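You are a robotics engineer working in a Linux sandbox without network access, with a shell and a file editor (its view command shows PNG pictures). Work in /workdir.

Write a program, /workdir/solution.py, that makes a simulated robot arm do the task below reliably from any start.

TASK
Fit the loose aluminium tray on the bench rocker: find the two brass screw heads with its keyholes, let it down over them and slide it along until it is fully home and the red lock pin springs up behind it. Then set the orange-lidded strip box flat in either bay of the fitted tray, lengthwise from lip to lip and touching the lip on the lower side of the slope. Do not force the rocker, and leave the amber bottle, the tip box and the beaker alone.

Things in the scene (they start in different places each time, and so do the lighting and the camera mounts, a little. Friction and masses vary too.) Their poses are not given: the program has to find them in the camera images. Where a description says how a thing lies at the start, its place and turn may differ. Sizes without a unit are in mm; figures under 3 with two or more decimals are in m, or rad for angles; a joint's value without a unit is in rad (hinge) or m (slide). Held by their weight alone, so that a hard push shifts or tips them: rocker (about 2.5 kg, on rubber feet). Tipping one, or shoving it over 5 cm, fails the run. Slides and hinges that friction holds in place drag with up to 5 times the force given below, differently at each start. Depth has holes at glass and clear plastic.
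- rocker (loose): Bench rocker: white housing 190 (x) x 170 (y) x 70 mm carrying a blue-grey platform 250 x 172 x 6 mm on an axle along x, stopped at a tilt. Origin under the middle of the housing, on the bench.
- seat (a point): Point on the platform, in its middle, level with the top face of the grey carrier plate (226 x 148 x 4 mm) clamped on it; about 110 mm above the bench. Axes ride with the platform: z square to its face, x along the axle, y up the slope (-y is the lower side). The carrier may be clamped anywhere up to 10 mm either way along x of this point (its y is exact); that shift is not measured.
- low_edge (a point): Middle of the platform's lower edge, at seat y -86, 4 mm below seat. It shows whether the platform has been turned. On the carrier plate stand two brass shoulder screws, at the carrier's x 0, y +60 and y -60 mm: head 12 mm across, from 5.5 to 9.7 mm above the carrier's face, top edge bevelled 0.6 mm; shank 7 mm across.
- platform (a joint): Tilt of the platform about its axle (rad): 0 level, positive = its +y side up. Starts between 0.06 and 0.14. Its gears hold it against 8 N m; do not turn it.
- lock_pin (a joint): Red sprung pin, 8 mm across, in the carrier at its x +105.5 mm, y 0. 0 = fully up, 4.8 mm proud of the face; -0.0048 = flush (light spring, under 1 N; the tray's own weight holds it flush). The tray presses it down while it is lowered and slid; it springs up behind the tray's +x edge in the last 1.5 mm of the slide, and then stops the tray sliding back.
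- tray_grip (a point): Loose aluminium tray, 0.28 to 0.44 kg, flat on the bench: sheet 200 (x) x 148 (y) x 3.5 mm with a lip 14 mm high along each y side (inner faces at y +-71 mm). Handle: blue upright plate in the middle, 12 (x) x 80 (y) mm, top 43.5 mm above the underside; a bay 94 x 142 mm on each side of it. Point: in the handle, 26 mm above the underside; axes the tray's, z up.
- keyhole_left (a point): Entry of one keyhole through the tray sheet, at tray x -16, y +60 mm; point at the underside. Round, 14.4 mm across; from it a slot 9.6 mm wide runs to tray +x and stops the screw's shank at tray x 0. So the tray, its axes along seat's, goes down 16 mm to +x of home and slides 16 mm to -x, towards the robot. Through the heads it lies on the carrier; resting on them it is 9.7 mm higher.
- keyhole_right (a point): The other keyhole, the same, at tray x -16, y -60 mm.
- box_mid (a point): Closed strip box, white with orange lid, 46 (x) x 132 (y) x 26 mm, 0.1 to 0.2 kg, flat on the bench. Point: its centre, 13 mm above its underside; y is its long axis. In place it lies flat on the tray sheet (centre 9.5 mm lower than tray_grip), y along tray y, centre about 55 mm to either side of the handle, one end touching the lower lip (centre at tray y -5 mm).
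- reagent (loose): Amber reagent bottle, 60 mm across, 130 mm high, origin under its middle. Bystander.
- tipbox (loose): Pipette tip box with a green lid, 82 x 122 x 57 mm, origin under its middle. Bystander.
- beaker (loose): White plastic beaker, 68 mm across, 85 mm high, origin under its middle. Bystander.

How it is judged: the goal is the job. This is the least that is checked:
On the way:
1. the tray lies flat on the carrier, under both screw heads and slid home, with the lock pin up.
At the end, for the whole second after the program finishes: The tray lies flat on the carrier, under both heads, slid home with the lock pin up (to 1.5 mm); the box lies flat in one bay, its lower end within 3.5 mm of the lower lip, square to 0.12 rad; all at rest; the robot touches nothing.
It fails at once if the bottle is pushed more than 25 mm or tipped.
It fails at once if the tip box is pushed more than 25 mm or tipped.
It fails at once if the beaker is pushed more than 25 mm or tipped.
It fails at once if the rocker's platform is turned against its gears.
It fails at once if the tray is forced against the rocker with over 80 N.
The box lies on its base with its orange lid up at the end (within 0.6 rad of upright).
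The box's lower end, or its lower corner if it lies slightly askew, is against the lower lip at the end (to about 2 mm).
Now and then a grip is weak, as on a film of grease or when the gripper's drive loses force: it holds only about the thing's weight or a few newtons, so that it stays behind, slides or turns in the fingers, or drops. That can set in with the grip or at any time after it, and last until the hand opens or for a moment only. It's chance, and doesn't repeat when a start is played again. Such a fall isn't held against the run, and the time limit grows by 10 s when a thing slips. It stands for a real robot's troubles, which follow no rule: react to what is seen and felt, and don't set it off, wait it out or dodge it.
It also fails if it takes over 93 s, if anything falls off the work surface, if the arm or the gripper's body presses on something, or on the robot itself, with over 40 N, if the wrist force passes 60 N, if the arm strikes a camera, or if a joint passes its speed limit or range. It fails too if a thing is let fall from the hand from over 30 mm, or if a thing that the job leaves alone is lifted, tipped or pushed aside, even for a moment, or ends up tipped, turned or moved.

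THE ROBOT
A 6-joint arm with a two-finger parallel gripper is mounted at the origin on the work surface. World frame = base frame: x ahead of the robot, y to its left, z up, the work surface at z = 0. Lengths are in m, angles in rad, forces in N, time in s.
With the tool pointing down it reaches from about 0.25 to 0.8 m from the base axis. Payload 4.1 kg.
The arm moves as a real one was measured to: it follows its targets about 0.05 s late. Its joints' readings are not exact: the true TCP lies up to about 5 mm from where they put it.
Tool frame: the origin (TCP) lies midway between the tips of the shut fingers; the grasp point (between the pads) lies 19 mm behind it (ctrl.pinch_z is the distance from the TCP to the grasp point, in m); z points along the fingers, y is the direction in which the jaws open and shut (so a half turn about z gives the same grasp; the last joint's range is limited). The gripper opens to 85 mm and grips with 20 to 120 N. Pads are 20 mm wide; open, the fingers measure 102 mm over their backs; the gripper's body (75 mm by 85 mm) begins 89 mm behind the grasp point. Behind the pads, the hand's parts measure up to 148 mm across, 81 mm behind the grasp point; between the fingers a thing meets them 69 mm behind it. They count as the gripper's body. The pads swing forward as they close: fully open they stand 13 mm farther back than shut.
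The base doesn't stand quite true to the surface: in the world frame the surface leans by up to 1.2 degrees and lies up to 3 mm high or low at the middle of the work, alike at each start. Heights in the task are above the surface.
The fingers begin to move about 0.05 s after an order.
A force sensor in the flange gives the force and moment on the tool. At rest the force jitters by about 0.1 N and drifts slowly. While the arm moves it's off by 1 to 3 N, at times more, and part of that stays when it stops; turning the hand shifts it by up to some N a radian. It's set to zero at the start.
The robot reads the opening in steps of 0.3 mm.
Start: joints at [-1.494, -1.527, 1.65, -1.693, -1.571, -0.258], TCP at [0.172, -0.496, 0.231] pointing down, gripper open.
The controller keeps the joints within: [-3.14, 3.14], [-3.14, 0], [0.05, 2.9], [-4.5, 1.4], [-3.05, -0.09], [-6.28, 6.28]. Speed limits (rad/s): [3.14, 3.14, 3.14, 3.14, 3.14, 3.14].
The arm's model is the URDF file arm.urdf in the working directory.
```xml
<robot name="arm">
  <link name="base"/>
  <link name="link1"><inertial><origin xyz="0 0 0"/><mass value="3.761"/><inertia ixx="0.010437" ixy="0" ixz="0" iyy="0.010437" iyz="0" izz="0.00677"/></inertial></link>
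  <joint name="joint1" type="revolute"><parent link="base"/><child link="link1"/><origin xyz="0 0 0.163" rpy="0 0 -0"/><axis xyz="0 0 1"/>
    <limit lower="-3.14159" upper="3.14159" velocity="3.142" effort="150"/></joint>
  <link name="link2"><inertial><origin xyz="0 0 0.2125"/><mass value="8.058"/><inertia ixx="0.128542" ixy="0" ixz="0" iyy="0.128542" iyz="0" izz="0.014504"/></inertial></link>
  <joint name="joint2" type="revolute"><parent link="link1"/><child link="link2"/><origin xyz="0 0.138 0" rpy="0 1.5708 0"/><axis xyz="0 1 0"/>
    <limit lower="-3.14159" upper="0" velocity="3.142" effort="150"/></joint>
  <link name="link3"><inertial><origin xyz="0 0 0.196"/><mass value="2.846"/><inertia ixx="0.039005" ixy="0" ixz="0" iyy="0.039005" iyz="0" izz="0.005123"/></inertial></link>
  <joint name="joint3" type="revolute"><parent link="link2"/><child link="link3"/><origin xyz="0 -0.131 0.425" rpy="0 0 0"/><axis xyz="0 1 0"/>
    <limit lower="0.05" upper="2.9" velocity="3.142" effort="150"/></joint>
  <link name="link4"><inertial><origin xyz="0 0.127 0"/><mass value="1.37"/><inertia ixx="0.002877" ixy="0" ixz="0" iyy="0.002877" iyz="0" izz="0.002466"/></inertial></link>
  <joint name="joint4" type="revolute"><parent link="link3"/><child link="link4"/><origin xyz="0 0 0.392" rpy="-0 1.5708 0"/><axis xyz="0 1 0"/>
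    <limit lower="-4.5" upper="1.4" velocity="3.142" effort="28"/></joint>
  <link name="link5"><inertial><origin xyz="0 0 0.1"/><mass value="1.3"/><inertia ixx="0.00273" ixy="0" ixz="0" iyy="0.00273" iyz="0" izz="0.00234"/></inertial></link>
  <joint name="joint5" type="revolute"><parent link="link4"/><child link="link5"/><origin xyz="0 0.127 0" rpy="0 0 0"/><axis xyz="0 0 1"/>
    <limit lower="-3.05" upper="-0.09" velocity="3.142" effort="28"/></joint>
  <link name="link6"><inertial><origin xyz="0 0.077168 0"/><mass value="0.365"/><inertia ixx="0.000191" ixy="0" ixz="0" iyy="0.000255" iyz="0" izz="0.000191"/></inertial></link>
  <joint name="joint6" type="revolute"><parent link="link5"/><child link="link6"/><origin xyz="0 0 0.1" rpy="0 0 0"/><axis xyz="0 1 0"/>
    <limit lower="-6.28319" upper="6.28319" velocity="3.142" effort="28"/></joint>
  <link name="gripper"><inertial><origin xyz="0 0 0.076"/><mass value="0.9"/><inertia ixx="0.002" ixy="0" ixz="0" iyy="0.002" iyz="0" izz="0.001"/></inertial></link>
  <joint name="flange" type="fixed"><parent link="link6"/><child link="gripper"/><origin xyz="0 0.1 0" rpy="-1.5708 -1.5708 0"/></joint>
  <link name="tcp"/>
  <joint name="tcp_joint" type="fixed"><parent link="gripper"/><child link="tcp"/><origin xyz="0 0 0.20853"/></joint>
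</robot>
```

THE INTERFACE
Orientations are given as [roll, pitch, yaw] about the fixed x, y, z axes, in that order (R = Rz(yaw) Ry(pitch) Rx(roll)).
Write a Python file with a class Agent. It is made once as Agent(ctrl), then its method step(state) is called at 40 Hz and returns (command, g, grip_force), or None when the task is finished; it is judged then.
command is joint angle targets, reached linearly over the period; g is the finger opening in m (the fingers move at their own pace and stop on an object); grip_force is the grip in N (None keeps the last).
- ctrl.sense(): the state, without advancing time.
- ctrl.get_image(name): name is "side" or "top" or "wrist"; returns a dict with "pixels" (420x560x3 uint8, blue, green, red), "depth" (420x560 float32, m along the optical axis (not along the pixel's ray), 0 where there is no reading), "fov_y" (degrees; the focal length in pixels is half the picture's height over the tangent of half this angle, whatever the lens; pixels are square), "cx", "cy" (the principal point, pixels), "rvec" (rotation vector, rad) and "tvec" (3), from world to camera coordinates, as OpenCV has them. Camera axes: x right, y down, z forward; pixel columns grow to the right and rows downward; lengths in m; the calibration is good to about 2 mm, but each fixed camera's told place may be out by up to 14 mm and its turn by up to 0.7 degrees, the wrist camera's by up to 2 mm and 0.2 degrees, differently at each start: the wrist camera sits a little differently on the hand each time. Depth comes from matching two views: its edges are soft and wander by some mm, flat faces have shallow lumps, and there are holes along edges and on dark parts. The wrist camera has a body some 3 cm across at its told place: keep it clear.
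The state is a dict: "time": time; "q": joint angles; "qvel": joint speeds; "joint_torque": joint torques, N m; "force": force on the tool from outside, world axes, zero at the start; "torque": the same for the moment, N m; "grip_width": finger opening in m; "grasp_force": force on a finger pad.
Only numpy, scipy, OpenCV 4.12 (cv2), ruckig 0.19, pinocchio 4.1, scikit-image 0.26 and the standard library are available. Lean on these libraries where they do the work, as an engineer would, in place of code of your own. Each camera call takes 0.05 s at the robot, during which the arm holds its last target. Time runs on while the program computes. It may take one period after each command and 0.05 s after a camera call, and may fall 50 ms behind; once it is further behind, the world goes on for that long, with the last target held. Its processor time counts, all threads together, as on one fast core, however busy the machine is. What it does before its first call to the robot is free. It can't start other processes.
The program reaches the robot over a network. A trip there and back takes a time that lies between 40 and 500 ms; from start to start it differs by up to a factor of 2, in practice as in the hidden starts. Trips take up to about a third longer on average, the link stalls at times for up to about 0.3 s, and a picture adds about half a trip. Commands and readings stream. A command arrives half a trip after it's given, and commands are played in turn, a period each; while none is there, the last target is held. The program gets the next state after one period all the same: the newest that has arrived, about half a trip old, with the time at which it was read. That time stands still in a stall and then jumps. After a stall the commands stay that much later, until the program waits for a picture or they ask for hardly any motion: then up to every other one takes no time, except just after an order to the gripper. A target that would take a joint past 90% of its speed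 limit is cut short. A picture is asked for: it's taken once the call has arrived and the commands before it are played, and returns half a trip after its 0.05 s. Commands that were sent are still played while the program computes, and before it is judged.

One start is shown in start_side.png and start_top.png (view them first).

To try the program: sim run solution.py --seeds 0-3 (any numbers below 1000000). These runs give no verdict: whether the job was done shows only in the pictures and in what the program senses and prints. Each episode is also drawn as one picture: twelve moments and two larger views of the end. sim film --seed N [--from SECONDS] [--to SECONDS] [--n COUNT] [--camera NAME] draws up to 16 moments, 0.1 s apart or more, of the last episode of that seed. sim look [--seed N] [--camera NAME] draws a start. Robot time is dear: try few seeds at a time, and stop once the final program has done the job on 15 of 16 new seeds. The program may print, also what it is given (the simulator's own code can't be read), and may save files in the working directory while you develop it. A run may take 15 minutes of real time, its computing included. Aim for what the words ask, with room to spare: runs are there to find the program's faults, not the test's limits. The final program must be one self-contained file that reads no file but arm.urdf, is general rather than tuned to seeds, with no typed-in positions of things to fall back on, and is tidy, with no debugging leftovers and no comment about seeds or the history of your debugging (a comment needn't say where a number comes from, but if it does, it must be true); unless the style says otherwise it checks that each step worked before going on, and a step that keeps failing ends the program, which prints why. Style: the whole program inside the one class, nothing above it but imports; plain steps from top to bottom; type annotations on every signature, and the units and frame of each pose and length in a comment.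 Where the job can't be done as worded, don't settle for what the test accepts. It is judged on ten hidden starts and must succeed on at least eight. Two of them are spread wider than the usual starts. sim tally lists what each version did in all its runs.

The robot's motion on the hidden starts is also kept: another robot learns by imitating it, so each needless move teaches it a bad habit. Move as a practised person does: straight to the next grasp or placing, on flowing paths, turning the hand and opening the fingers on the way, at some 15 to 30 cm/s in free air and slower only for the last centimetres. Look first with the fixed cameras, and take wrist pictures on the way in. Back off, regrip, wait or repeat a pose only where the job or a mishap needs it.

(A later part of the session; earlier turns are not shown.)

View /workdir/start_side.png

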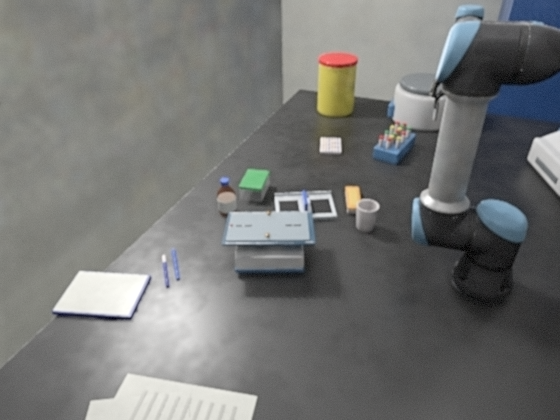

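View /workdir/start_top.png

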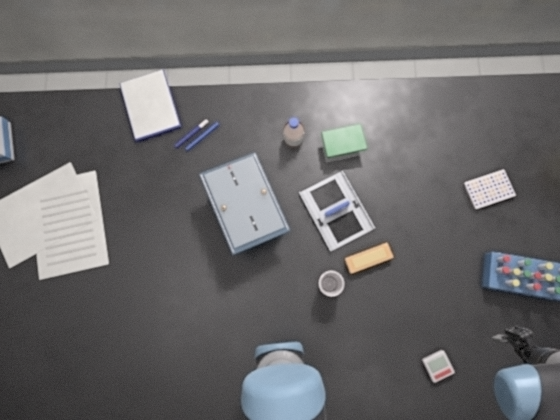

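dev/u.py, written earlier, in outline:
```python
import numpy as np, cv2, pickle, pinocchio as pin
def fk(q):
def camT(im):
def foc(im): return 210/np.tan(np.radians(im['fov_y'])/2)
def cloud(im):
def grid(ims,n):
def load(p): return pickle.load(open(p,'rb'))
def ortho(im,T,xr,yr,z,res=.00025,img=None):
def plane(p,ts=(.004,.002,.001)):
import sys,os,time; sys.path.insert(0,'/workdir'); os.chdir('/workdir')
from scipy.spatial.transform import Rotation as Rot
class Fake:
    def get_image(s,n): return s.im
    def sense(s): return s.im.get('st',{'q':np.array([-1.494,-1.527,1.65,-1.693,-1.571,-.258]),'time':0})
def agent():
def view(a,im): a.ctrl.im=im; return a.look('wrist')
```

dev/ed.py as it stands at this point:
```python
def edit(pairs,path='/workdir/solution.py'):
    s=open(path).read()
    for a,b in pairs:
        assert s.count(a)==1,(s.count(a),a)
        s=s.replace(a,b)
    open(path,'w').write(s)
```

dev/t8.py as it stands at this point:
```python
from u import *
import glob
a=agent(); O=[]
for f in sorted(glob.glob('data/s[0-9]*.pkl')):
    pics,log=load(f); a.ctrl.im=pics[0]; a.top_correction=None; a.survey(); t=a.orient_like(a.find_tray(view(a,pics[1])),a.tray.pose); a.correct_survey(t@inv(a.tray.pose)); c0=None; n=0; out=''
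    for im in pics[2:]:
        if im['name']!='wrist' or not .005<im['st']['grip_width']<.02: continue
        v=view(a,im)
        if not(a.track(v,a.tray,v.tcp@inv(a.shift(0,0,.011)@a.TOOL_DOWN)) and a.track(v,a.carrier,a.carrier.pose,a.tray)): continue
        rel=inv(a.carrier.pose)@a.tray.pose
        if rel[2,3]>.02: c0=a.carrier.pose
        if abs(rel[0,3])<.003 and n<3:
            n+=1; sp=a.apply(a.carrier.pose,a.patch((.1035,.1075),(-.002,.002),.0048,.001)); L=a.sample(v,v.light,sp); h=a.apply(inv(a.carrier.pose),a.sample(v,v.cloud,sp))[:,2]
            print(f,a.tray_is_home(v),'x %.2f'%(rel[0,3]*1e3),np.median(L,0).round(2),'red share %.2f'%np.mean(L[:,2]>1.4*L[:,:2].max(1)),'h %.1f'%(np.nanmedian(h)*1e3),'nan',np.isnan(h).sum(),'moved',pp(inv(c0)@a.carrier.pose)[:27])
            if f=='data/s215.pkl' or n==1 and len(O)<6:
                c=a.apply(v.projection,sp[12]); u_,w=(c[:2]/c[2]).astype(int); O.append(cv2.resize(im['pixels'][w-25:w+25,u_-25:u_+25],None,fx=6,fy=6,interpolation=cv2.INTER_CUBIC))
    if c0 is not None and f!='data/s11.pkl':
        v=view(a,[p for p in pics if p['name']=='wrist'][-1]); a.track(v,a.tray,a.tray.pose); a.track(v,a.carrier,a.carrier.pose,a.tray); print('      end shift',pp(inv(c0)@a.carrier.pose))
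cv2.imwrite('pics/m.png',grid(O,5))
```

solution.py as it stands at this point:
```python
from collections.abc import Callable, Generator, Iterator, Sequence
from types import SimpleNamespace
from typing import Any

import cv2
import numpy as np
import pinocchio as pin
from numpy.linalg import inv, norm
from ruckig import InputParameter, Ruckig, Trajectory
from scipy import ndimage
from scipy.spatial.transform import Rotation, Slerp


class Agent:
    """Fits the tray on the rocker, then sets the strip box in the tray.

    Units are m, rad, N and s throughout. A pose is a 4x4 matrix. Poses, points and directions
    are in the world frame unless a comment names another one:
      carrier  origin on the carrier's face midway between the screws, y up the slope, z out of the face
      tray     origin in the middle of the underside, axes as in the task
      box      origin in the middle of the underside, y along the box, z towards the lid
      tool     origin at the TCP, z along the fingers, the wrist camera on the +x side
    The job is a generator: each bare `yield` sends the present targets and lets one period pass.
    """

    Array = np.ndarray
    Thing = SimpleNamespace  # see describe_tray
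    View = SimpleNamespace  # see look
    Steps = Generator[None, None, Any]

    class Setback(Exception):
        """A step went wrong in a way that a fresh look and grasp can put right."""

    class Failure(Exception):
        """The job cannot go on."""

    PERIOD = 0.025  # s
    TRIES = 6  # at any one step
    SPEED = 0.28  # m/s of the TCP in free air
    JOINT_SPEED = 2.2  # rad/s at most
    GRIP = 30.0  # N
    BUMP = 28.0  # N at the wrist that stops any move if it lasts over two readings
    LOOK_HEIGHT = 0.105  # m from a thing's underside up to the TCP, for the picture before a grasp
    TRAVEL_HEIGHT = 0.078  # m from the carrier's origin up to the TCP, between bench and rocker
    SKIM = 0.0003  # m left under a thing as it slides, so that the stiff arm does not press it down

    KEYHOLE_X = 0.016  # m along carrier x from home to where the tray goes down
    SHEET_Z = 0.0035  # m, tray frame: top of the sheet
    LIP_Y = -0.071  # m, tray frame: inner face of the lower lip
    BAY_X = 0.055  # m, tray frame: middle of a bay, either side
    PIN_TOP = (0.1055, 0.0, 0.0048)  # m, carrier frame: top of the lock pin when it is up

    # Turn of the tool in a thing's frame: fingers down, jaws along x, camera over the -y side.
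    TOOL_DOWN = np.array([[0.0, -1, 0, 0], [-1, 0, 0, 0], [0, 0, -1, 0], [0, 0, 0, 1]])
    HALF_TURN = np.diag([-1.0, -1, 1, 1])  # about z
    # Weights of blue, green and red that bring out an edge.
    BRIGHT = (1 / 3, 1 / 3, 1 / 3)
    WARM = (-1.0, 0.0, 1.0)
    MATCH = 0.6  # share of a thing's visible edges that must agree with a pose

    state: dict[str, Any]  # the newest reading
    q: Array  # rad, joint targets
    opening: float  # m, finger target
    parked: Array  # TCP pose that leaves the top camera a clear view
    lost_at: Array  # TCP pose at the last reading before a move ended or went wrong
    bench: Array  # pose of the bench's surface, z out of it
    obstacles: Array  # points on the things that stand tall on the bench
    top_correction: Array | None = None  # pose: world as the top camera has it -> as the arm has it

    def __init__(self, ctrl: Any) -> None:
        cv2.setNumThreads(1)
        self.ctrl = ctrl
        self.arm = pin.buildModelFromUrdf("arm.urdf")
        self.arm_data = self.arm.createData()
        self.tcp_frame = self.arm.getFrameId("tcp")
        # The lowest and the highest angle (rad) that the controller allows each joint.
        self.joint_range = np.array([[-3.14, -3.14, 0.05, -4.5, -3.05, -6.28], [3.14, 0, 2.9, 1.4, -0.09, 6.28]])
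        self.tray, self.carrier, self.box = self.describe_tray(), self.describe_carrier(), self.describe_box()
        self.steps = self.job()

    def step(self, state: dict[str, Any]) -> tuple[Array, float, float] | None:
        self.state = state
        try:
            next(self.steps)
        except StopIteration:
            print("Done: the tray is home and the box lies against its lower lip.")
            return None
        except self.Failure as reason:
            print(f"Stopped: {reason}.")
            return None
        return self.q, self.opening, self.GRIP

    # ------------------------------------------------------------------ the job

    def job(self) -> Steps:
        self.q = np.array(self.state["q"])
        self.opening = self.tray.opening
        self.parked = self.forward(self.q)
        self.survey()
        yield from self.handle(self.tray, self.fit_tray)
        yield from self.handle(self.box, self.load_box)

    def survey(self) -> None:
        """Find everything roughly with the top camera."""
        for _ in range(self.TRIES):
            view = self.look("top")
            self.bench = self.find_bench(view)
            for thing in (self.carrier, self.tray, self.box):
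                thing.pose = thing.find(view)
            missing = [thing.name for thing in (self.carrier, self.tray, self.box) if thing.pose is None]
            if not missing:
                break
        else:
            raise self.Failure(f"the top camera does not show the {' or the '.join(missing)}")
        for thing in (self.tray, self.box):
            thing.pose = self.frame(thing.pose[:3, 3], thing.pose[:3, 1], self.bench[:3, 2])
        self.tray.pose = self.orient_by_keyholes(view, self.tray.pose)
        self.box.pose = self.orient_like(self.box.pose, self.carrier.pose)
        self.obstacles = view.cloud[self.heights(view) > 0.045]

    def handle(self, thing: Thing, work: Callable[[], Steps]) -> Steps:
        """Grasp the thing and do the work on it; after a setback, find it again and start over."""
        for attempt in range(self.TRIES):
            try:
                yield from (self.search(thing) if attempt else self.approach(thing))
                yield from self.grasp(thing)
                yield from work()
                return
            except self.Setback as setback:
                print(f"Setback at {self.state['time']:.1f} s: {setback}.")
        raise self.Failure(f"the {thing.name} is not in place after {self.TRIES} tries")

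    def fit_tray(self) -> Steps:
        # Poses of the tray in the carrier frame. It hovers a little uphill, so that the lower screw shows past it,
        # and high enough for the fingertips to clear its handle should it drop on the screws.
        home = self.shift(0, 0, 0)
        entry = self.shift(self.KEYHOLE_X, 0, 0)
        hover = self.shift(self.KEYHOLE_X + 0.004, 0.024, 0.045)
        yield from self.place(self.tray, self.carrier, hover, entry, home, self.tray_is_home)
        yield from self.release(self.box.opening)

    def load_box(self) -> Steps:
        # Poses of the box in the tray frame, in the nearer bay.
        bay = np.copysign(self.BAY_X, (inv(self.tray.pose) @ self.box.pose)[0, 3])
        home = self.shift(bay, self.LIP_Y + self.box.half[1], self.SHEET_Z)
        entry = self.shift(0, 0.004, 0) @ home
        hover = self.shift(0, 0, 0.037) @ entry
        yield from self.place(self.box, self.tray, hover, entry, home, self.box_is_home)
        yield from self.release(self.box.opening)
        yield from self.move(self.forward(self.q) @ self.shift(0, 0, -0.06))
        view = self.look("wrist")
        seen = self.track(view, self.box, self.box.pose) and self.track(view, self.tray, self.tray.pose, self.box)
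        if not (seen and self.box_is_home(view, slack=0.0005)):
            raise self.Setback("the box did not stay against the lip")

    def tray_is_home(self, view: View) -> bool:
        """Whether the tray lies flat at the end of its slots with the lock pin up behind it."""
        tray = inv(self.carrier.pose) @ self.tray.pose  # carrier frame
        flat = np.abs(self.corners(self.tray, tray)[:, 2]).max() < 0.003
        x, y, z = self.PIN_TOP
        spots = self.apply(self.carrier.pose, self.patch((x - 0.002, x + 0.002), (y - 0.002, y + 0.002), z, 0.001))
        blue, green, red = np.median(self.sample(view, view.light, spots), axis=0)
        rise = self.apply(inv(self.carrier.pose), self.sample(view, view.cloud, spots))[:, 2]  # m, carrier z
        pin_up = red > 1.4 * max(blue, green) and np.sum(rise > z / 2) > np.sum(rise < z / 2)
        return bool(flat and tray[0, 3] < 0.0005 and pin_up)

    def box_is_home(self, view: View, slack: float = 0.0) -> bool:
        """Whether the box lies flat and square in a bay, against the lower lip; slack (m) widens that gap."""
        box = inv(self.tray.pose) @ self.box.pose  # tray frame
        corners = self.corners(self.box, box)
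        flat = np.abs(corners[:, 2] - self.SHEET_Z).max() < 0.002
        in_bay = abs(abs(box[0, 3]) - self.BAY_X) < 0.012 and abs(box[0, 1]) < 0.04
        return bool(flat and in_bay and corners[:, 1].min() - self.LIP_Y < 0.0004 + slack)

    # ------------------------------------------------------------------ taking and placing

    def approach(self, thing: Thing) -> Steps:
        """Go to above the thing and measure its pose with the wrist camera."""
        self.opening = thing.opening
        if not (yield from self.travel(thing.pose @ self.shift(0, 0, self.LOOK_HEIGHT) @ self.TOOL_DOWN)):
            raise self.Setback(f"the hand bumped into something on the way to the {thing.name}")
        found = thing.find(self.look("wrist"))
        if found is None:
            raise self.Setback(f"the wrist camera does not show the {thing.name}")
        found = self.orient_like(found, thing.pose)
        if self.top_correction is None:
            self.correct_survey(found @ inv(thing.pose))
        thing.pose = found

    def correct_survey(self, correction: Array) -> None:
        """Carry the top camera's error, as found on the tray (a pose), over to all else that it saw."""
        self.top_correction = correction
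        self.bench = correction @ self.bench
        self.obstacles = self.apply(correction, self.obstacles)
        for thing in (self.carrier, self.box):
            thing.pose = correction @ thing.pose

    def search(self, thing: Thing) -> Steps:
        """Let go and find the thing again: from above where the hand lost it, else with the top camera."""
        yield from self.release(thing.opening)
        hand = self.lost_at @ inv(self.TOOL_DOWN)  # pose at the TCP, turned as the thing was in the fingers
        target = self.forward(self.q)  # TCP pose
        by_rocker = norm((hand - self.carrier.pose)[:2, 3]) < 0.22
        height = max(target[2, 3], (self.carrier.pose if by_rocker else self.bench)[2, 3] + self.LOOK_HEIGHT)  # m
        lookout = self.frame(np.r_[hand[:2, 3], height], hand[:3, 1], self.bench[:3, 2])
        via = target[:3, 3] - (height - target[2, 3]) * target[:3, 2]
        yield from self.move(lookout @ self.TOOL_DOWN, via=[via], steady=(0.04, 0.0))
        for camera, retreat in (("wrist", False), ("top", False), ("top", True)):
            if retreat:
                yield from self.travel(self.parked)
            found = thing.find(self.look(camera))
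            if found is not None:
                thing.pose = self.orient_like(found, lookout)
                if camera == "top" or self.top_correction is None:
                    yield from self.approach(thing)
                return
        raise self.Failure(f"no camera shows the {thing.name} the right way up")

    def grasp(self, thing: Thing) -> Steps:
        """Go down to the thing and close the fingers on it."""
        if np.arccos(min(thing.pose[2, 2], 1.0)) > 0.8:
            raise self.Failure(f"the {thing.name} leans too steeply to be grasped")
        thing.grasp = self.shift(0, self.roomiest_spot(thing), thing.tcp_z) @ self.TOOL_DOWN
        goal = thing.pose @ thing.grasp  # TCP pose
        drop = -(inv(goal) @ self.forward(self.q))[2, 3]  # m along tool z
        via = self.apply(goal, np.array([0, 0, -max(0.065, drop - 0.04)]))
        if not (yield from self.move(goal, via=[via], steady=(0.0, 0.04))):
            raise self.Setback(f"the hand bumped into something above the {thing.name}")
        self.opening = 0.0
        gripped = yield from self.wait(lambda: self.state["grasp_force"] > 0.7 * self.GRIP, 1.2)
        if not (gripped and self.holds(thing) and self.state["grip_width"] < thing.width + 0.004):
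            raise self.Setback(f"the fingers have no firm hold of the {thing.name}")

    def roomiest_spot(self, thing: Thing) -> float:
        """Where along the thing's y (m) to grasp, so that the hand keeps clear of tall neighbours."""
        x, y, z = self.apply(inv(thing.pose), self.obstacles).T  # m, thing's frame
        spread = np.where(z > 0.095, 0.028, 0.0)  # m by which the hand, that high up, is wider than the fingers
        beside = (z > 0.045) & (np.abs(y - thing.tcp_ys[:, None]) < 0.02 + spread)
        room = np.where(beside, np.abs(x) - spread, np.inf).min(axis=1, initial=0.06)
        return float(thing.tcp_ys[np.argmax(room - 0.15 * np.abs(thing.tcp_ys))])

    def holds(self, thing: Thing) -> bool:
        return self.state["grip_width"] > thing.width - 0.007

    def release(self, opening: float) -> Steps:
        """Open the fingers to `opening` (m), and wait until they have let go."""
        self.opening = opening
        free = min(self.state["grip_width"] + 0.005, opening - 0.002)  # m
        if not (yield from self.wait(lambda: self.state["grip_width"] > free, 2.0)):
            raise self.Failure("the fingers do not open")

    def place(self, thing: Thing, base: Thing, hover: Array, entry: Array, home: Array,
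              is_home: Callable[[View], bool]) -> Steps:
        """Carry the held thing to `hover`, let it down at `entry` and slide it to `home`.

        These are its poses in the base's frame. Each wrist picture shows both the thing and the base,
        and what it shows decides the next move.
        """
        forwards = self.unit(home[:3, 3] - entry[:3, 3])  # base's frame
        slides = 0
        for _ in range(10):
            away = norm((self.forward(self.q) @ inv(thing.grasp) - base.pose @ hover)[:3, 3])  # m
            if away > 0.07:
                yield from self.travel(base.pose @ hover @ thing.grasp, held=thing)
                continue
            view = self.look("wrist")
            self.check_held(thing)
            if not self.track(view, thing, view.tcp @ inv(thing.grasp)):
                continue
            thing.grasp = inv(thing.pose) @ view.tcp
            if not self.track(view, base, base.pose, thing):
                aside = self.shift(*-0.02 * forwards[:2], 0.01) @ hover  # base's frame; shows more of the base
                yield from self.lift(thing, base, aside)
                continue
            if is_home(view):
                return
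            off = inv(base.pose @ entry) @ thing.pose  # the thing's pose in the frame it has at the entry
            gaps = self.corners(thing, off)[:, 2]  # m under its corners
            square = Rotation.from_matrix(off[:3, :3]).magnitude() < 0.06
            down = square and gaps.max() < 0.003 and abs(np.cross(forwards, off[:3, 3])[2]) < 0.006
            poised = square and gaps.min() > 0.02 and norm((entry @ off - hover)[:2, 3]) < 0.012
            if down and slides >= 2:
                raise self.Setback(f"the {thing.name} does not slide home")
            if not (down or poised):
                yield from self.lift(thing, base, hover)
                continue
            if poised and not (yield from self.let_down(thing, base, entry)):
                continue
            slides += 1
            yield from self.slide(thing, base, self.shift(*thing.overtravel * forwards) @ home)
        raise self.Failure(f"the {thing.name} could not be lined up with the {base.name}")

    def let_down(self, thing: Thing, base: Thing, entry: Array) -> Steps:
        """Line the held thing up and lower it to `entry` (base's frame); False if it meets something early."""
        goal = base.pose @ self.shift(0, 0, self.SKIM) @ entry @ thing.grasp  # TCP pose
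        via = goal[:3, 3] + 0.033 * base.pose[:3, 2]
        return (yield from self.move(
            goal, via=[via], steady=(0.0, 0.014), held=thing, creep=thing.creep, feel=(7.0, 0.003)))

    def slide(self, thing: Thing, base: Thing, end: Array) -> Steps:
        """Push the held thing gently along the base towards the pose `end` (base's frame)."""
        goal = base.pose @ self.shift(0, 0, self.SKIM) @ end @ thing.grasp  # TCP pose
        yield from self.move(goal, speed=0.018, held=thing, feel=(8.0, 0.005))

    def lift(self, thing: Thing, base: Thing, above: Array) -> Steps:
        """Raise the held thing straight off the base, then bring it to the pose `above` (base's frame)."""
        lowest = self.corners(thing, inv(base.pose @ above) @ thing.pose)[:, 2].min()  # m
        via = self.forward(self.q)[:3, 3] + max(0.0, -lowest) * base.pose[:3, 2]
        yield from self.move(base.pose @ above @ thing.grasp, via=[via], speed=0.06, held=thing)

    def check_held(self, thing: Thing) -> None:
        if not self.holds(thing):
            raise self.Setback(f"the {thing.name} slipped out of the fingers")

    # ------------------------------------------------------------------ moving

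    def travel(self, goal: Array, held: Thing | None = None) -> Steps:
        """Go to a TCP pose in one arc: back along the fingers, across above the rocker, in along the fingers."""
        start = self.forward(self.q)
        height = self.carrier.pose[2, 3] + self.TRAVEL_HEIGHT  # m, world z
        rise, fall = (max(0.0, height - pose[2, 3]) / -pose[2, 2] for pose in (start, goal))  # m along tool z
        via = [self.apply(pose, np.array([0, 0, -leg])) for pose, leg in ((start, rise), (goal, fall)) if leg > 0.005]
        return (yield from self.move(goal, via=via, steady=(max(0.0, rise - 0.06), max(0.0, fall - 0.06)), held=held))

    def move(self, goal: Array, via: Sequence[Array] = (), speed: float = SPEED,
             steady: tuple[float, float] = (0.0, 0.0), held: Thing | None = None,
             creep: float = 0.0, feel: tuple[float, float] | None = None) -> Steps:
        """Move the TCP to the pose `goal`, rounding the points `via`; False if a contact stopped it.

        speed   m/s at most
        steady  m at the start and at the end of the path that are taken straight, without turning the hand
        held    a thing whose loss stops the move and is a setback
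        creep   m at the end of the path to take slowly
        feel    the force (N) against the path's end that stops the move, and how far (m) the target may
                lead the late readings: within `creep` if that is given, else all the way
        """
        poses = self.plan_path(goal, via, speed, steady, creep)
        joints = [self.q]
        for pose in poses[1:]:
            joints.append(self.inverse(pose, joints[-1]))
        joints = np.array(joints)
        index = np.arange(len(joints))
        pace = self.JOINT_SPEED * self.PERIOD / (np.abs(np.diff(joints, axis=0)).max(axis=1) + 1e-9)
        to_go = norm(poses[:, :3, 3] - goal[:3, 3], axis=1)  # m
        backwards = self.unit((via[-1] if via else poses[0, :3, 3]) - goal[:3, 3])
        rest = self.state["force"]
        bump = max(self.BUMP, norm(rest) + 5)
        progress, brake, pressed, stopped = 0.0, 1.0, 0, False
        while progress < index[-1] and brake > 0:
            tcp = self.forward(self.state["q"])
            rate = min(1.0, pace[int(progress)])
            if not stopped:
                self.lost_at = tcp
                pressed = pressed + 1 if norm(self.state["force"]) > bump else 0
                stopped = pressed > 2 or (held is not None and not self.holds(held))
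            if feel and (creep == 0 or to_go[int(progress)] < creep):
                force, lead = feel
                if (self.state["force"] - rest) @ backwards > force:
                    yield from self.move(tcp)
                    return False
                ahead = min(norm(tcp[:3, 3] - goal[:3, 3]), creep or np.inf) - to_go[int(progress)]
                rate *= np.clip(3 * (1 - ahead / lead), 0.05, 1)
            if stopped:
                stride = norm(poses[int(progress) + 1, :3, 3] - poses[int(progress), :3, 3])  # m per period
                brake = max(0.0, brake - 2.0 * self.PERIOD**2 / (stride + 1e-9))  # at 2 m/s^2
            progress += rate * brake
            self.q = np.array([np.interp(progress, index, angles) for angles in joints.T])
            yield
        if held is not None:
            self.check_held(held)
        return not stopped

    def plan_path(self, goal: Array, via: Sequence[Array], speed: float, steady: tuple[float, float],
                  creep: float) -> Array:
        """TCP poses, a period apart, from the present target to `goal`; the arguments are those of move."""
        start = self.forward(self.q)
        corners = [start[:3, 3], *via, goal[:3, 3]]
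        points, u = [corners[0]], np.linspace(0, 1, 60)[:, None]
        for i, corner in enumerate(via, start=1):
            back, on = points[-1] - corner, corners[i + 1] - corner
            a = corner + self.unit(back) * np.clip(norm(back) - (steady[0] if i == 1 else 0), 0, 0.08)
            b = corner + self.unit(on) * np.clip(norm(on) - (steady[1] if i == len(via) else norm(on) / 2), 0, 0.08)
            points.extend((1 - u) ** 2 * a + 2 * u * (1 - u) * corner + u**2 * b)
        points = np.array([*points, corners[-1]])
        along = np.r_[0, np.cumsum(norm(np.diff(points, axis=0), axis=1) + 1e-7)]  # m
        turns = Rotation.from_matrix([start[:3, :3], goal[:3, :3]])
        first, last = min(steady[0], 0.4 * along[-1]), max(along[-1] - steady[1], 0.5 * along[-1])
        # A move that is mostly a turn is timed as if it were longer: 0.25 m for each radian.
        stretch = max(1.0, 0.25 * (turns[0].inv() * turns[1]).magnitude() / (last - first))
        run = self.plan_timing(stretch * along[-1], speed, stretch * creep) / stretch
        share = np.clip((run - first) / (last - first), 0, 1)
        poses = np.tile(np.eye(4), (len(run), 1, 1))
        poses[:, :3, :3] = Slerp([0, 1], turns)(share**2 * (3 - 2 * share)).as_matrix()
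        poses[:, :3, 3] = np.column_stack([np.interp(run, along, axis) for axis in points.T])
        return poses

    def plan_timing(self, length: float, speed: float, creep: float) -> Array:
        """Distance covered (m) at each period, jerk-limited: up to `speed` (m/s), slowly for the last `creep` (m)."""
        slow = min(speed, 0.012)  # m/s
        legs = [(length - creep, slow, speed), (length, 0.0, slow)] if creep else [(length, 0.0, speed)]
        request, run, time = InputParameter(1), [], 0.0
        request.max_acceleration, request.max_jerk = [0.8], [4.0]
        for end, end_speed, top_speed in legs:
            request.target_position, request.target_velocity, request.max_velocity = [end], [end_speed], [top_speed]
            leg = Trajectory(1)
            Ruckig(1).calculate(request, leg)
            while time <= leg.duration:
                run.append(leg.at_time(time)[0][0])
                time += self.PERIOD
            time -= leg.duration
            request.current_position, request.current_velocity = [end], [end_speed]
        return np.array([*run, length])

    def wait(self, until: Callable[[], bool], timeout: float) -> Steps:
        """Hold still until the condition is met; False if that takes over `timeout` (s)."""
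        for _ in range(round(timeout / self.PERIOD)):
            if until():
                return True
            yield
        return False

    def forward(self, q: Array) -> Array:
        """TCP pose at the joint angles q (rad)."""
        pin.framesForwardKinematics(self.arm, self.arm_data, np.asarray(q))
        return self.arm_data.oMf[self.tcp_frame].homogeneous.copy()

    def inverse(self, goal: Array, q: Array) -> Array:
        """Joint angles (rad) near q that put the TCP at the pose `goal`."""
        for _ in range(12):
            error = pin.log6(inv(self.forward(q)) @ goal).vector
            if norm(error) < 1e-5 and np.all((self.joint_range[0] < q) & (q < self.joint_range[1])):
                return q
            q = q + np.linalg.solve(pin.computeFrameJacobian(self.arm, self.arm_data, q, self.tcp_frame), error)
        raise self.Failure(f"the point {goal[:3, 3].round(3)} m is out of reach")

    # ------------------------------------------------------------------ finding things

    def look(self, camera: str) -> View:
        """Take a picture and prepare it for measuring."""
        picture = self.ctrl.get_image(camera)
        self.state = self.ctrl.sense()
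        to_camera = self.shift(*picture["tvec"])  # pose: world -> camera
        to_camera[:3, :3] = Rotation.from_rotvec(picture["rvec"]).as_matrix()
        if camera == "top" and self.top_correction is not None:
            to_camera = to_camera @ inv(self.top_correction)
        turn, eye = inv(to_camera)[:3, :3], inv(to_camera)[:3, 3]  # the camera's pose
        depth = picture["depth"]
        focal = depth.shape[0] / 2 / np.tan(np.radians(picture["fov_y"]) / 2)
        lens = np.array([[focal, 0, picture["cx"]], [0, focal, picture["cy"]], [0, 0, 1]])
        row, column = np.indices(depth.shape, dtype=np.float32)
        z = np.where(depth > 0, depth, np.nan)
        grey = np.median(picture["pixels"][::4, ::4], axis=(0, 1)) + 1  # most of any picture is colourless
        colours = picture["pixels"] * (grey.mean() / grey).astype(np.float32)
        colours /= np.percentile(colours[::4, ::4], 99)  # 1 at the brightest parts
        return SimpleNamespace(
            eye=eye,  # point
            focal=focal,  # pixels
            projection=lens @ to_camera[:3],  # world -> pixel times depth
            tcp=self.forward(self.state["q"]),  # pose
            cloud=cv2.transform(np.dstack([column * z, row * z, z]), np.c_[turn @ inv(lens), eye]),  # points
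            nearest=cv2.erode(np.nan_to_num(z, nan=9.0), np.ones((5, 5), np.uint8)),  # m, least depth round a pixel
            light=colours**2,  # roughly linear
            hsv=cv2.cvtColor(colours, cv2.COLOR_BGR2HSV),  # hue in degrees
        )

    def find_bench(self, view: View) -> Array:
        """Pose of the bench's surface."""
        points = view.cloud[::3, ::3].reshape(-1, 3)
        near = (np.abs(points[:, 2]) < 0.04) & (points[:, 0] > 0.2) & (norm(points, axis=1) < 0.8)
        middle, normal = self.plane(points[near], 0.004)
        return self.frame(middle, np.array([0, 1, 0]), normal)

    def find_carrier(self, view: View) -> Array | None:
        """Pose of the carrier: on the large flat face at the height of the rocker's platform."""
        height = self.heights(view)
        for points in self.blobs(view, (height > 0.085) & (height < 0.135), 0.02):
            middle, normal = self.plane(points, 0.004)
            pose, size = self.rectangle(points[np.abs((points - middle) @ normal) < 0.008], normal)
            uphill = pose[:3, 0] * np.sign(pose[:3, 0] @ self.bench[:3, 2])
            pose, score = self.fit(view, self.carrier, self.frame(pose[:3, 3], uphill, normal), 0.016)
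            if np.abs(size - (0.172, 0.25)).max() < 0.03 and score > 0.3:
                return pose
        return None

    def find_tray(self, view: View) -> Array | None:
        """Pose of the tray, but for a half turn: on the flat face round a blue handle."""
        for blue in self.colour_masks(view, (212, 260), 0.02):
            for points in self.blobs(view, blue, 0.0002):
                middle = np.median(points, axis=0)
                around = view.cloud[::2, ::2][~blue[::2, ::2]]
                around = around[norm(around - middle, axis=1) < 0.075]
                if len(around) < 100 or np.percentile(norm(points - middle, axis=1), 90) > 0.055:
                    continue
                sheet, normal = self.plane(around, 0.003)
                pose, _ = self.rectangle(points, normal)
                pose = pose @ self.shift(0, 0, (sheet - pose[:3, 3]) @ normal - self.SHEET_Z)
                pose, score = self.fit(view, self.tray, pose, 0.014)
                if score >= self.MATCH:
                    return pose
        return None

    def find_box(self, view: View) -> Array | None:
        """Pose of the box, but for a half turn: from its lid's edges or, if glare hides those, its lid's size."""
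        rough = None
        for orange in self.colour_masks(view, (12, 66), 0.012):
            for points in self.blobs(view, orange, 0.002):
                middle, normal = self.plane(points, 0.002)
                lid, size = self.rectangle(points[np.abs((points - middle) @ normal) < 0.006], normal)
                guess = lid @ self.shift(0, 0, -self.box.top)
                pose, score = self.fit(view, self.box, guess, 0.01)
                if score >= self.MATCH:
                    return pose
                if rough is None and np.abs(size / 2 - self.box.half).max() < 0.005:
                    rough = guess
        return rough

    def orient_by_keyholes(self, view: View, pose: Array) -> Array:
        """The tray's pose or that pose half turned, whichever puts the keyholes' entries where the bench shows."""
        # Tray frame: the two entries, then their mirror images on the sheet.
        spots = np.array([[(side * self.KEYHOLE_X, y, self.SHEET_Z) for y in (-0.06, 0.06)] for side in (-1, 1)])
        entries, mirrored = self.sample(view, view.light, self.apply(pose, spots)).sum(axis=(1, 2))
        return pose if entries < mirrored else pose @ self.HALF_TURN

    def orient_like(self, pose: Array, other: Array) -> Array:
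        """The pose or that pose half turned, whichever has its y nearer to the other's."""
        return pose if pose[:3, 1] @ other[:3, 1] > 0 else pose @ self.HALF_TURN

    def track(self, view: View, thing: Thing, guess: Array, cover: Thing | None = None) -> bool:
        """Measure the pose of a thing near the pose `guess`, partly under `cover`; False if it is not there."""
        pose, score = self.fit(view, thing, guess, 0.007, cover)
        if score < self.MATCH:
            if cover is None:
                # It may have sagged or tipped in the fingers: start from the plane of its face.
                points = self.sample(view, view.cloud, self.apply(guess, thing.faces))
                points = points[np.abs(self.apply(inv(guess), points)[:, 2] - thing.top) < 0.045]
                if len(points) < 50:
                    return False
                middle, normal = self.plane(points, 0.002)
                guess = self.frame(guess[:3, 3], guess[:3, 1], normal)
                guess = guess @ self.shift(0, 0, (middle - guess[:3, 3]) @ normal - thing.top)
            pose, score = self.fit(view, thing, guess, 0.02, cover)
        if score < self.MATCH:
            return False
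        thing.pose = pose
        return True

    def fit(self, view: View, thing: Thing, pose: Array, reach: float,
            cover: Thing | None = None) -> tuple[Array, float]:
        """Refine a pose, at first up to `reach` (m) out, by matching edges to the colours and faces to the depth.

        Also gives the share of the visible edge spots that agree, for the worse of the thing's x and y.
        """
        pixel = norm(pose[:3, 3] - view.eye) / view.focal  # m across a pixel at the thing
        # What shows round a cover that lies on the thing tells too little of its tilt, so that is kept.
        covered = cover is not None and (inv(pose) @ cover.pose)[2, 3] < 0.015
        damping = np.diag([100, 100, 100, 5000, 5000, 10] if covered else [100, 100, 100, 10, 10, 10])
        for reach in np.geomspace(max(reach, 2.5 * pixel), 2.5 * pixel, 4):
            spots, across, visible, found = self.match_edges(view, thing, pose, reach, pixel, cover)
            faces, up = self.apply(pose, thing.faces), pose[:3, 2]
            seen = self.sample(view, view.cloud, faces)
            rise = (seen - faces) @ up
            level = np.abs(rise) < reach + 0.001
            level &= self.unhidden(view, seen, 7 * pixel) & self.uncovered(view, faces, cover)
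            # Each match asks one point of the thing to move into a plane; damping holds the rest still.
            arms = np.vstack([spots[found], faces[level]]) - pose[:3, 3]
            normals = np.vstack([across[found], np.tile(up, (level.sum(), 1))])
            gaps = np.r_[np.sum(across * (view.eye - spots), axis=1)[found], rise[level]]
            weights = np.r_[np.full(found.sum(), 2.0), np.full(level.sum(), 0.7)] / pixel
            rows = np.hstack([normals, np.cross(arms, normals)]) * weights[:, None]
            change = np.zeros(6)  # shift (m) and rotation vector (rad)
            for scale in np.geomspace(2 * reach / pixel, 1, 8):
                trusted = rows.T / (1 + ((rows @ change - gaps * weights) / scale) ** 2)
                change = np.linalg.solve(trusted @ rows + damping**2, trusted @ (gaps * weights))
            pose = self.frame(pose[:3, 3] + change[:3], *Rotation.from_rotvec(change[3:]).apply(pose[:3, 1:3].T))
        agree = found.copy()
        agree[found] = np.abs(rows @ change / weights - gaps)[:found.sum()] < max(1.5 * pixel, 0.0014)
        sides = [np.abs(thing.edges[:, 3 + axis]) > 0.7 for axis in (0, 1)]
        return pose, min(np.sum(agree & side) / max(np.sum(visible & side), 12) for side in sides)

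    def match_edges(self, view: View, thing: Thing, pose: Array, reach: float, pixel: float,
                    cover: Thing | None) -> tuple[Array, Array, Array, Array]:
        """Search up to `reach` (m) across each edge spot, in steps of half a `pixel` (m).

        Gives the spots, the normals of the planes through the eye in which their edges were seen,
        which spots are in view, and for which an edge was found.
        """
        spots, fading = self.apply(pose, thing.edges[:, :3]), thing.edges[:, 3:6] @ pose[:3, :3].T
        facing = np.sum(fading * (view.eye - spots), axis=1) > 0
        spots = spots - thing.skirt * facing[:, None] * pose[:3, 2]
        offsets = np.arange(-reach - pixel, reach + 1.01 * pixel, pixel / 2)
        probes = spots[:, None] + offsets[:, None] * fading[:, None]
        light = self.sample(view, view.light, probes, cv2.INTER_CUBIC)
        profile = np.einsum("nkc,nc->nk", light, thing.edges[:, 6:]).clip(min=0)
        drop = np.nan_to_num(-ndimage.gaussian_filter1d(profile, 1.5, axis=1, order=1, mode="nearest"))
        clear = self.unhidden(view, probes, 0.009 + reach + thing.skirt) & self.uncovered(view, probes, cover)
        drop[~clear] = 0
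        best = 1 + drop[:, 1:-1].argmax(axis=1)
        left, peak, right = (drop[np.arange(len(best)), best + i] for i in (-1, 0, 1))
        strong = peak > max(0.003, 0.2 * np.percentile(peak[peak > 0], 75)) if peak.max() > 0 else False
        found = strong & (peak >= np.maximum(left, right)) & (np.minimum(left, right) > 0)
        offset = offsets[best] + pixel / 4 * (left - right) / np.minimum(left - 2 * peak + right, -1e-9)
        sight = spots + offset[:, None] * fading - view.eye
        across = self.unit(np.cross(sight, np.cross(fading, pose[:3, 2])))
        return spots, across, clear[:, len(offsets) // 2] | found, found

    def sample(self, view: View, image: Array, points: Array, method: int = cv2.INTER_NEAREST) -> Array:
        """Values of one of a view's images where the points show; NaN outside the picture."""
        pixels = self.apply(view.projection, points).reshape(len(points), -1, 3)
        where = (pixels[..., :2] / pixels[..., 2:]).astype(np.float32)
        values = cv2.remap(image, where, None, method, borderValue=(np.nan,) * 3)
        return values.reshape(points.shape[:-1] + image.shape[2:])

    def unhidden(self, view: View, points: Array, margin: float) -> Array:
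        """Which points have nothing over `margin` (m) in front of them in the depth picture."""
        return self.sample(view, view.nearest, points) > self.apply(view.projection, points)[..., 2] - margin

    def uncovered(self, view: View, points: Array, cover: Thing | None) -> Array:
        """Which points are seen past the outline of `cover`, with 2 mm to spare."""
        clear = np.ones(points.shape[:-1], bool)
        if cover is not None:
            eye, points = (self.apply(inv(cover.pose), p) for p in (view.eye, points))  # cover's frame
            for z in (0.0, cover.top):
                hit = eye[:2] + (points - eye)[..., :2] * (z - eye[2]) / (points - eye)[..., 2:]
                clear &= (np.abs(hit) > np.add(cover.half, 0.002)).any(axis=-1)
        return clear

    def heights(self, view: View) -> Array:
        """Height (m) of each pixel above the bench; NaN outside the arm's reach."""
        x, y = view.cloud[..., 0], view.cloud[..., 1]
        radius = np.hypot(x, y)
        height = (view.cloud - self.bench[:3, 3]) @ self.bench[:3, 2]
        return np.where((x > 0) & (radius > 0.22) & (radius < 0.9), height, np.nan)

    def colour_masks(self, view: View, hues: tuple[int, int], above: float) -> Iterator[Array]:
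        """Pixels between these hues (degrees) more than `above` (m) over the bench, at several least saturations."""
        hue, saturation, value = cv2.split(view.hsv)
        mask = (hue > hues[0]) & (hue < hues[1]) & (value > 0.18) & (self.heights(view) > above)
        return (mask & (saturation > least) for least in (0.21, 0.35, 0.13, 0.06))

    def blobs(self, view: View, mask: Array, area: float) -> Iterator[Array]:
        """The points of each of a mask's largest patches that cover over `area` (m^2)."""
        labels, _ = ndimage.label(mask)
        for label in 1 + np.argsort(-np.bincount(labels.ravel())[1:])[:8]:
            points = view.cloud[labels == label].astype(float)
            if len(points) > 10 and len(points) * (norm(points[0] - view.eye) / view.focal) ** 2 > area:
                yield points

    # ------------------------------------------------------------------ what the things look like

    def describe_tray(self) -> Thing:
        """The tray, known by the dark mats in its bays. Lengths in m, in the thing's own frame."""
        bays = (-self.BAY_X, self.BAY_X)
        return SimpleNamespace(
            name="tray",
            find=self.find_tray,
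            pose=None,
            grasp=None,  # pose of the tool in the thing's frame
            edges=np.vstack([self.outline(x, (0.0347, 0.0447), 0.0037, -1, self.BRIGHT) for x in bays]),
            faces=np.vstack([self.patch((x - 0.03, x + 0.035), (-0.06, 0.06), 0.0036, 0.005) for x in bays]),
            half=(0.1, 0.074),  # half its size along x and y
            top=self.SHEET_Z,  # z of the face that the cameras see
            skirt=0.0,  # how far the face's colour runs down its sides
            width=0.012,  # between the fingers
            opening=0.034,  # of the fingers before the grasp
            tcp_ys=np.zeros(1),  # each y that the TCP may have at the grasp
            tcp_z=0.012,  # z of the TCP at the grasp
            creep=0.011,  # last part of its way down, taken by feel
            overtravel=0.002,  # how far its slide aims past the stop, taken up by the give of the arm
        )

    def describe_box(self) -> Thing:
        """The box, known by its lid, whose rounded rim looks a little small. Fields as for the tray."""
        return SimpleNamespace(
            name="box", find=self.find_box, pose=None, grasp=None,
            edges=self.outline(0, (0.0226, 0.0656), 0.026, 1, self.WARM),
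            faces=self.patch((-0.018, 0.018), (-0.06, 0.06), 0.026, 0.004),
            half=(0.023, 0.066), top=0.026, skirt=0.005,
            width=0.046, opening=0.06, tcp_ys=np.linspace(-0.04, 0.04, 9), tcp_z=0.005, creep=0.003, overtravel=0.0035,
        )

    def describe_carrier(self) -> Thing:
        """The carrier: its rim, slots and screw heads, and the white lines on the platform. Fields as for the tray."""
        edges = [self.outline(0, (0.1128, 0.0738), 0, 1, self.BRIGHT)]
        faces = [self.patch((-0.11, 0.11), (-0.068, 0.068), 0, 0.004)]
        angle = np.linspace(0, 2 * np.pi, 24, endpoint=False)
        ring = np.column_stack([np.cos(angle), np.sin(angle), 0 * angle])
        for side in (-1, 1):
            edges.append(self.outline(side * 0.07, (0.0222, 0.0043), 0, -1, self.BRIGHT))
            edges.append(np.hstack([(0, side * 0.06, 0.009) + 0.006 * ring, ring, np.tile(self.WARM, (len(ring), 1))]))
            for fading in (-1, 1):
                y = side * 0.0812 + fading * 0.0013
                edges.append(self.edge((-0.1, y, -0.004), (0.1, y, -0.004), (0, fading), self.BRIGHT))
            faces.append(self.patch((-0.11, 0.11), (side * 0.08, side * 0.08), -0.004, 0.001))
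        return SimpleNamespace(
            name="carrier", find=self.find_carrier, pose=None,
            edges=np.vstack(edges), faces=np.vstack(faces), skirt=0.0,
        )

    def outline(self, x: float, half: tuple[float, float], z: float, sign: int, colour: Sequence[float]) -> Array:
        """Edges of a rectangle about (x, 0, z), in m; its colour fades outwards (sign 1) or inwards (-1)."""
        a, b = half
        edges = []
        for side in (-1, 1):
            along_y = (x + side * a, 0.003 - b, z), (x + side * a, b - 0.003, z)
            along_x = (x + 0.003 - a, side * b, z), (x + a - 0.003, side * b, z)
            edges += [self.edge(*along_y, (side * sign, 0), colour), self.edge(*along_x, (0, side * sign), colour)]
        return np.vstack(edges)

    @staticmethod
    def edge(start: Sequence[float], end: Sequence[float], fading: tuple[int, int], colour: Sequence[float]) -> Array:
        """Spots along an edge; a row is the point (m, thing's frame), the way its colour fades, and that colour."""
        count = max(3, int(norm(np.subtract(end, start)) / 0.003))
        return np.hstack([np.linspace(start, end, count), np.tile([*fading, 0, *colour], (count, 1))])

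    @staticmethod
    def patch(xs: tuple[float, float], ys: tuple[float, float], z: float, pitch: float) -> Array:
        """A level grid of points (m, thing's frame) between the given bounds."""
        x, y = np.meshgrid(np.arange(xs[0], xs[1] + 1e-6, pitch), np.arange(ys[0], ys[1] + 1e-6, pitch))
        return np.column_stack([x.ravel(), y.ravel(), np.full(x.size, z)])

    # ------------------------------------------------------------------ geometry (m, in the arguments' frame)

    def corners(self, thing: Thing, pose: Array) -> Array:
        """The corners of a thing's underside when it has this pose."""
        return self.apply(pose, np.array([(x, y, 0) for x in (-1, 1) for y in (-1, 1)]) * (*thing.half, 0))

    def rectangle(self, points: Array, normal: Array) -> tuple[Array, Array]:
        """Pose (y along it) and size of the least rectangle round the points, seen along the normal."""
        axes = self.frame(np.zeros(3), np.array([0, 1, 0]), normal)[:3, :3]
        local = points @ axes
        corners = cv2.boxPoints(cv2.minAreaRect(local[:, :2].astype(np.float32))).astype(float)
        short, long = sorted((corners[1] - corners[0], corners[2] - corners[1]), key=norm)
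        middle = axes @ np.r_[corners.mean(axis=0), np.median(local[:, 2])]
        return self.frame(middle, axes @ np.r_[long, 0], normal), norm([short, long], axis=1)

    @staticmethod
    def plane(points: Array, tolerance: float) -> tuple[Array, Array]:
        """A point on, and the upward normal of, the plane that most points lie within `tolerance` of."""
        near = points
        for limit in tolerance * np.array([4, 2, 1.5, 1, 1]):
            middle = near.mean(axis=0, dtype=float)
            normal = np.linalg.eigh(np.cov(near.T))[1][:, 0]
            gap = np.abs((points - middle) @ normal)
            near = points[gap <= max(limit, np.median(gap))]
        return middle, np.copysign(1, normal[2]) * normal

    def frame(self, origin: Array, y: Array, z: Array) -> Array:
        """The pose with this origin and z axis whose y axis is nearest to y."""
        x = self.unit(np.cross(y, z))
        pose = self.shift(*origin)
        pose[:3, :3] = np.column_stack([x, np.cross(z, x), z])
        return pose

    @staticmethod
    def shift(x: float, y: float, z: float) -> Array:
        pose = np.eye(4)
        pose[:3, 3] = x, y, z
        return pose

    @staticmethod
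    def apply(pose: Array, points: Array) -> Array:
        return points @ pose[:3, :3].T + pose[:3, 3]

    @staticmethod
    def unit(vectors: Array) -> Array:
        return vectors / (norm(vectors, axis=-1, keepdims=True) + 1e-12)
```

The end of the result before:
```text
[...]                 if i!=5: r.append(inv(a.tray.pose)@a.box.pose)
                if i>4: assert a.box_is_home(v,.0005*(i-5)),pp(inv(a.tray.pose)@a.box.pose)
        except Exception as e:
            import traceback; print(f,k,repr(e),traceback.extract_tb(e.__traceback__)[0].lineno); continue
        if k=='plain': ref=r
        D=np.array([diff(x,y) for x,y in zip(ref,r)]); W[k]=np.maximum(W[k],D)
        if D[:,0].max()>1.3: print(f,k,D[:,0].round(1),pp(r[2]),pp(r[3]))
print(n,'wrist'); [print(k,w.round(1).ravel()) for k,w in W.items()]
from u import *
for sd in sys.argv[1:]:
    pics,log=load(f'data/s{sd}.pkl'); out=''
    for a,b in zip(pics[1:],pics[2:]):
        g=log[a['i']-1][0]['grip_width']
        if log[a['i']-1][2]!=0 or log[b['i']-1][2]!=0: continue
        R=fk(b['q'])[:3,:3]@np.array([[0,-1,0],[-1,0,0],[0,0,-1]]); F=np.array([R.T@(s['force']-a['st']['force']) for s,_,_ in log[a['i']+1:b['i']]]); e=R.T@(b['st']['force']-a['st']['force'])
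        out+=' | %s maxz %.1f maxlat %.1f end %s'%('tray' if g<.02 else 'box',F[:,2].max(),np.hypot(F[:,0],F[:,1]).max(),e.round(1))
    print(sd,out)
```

```bash
cd /workdir/dev && cat > t9.py <<'E'
from u import *
import glob
a=agent(); rng=np.random.default_rng(0)
for f in sorted(glob.glob('data/s[0-9]*.pkl')):
    pics,log=load(f); a.ctrl.im=pics[0]; a.top_correction=None; a.survey(); t=a.orient_like(a.find_tray(view(a,pics[1])),a.tray.pose); a.correct_survey(t@inv(a.tray.pose)); n=0
    for im in pics[2:]:
        if im['name']!='wrist' or not .005<im['st']['grip_width']<.02: continue
        v=view(a,im)
        if not(a.track(v,a.tray,v.tcp@inv(a.shift(0,0,.011)@a.TOOL_DOWN)) and a.track(v,a.carrier,a.carrier.pose,a.tray)): continue
        rel=inv(a.carrier.pose)@a.tray.pose
        if abs(rel[0,3])<.003 and n<1:
            n+=1; out=''
            for g in (1,1.35):
                d=dict(im); d['pixels']=np.clip(im['pixels']*float(g),0,255).astype('u1'); v=view(a,d)
                for r in (.002,.004,.006):
                    sp=a.apply(a.carrier.pose,a.patch((.1055-r,.1055+r),(-r,r),.0048,.001)); L=a.sample(v,v.light,sp)
                    out+=' %.2f'%np.mean(L[:,2]>1.4*L[:,:2].max(1))
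                sp=a.apply(a.carrier.pose,a.patch((.1055-.004,.1055+.004),(.016,.024),.0048,.001)); L=a.sample(v,v.light,sp)
                out+=' off %.2f |'%np.mean(L[:,2]>1.4*L[:,:2].max(1))
            print(f,out)
E
OMP_NUM_THREADS=1 python t9.py
```

```text
data/s0.pkl  1.00 0.70 0.44 off 0.00 | 1.00 0.70 0.44 off 0.00 |
data/s1.pkl  1.00 0.65 0.42 off 0.00 | 1.00 0.65 0.42 off 0.00 |
data/s10.pkl  1.00 0.70 0.42 off 0.00 | 1.00 0.70 0.42 off 0.00 |
data/s117.pkl  1.00 0.67 0.37 off 0.00 | 0.96 0.62 0.34 off 0.00 |
data/s12.pkl  1.00 0.67 0.38 off 0.00 | 1.00 0.67 0.38 off 0.00 |
data/s120.pkl  1.00 0.70 0.40 off 0.00 | 1.00 0.70 0.40 off 0.00 |
data/s13.pkl  1.00 0.64 0.39 off 0.00 | 1.00 0.63 0.39 off 0.00 |
data/s136.pkl  1.00 0.73 0.45 off 0.00 | 1.00 0.73 0.46 off 0.00 |
data/s137.pkl  0.92 0.54 0.31 off 0.00 | 0.80 0.51 0.30 off 0.00 |
data/s14.pkl  1.00 0.69 0.41 off 0.00 | 1.00 0.65 0.39 off 0.00 |
data/s145.pkl  1.00 0.68 0.40 off 0.00 | 1.00 0.67 0.39 off 0.00 |
data/s152.pkl  1.00 0.65 0.37 off 0.00 | 1.00 0.63 0.35 off 0.00 |
data/s2.pkl  1.00 0.70 0.40 off 0.00 | 1.00 0.70 0.40 off 0.00 |
data/s215.pkl  0.36 0.36 0.20 off 0.00 | 0.24 0.32 0.18 off 0.00 |
data/s3.pkl  0.92 0.51 0.28 off 0.00 | 0.52 0.38 0.22 off 0.00 |
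data/s4.pkl  1.00 0.70 0.41 off 0.00 | 1.00 0.70 0.41 off 0.00 |
data/s5.pkl  1.00 0.69 0.41 off 0.00 | 1.00 0.69 0.41 off 0.00 |
data/s6.pkl  1.00 0.69 0.43 off 0.00 | 1.00 0.69 0.42 off 0.00 |
```

```bash
cd /workdir/dev && python - <<'E'
from ed import edit
edit([('''        x, y, z = self.PIN_TOP
        spots = self.apply(self.carrier.pose, self.patch((x - 0.002, x + 0.002), (y - 0.002, y + 0.002), z, 0.001))
        blue, green, red = np.median(self.sample(view, view.light, spots), axis=0)
        rise = self.apply(inv(self.carrier.pose), self.sample(view, view.cloud, spots))[:, 2]  # m, carrier z
        pin_up = red > 1.4 * max(blue, green) and np.sum(rise > z / 2) > np.sum(rise < z / 2)
        return bool(flat and tray[0, 3] < 0.0005 and pin_up)
''','''        x, y, z = self.PIN_TOP
        middle, whole = (  # points on the pin's top
            self.apply(self.carrier.pose, self.patch((x - r, x + r), (y - r, y + r), z, 0.001)) for r in (0.002, 0.004))
        blue, green, red = self.sample(view, view.light, whole).T
        pin_shows = np.mean(red > 1.4 * np.maximum(blue, green)) > 0.1  # glare may whiten most of it
        rise = self.apply(inv(self.carrier.pose), self.sample(view, view.cloud, middle))[:, 2]  # m, carrier z
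        pin_up = np.sum(rise > z / 2) > np.sum(rise < z / 2)
        return bool(flat and tray[0, 3] < 0.0005 and pin_shows and pin_up)
'''),('overtravel=0.002,  #','overtravel=0.0015,  #')])
E
awk 'length>120' ../solution.py; python t8.py | grep -v "end shift"; OMP_NUM_THREADS=1 python stress.py
```

```text
data/s0.pkl True x -0.75 [0.19 0.2  0.8 ] red share 1.00 h 4.5 nan 0 moved    -0.32    -0.36    -0.03 
data/s1.pkl True x -0.90 [0.19 0.2  0.85] red share 1.00 h 5.0 nan 0 moved    -0.61    -0.51    -0.22 
data/s1.pkl True x -0.90 [0.18 0.2  0.87] red share 1.00 h 4.8 nan 0 moved    -0.80    -0.44    -0.41 
data/s10.pkl True x -0.58 [0.2  0.22 0.74] red share 1.00 h 4.9 nan 0 moved    -0.36    -0.33    -0.06 
data/s117.pkl True x -0.66 [0.22 0.23 0.78] red share 1.00 h 4.6 nan 0 moved    -0.34    -0.29     0.07 
data/s12.pkl True x -0.65 [0.21 0.21 0.75] red share 1.00 h 4.6 nan 0 moved    -0.15    -0.26     0.12 
data/s120.pkl True x -0.53 [0.1  0.1  0.41] red share 1.00 h 4.8 nan 0 moved    -0.46    -0.38    -0.10 
data/s13.pkl True x -0.69 [0.28 0.28 0.92] red share 1.00 h 4.7 nan 0 moved    -0.34    -0.26    -0.63 
data/s136.pkl True x -0.53 [0.17 0.18 0.83] red share 1.00 h 4.5 nan 0 moved    -0.39    -0.43     0.01 
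data/s137.pkl True x -0.79 [0.28 0.28 0.77] red share 0.92 h 4.3 nan 0 moved    -0.35    -0.38    -0.45 
data/s14.pkl True x -0.63 [0.25 0.25 0.95] red share 1.00 h 5.0 nan 0 moved    -0.72    -0.23    -0.16 
data/s145.pkl True x -0.50 [0.14 0.15 0.55] red share 1.00 h 5.2 nan 0 moved    -0.40    -0.47    -0.12 
data/s152.pkl True x -0.66 [0.24 0.25 0.95] red share 1.00 h 4.6 nan 0 moved    -0.49    -0.41    -0.17 
data/s2.pkl True x -0.52 [0.21 0.21 0.79] red share 1.00 h 4.4 nan 0 moved    -0.70    -0.41     0.23 
data/s215.pkl True x -0.75 [0.84 0.86 1.11] red share 0.36 h 4.8 nan 0 moved    -0.34    -0.55    -0.09 
data/s215.pkl True x -0.74 [0.73 0.73 1.03] red share 0.40 h 5.2 nan 0 moved    -0.73    -0.73    -0.24 
data/s3.pkl True x -0.66 [0.49 0.51 1.  ] red share 0.92 h 4.8 nan 0 moved    -0.42    -0.36    -0.22 
data/s4.pkl True x -0.53 [0.25 0.25 1.05] red share 1.00 h 4.4 nan 0 moved    -0.01    -0.39     0.27 
data/s5.pkl True x -0.55 [0.2  0.2  0.83] red share 1.00 h 4.6 nan 0 moved    -0.50    -0.36    -0.04 
data/s6.pkl True x -0.42 [0.14 0.15 0.65] red share 1.00 h 4.8 nan 0 moved    -0.62    -0.19     0.22 
data/start147.pkl bright the top camera does not show the box
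39 top
plain [0. 0. 0. 0. 0. 0.]
dark [ 0.4  2.6  0.1  1.1  1.4 15.5]
bright [0.2 2.5 1.  3.1 2.6 6.4]
warm [ 0.2  1.7  0.   0.4  1.9 15.4]
cool [0.2 1.6 0.1 0.3 0.7 3.4]
noisy [ 0.3  2.   0.1  1.1  1.8 13. ]
8 wrist
plain [0. 0. 0. 0. 0. 0. 0. 0.]
dark [0.1 0.7 0.1 0.9 0.4 7.4 0.8 5. ]
bright [ 0.3  3.8  0.2  2.1  1.1 14.6  0.8 17.6]
warm [0.1 0.7 0.  0.4 0.2 2.9 0.2 4.5]
cool [0.  0.4 0.  0.5 0.2 4.5 0.8 3.9]
noisy [0.1 0.7 0.1 0.7 0.3 6.6 0.6 9. ]
```

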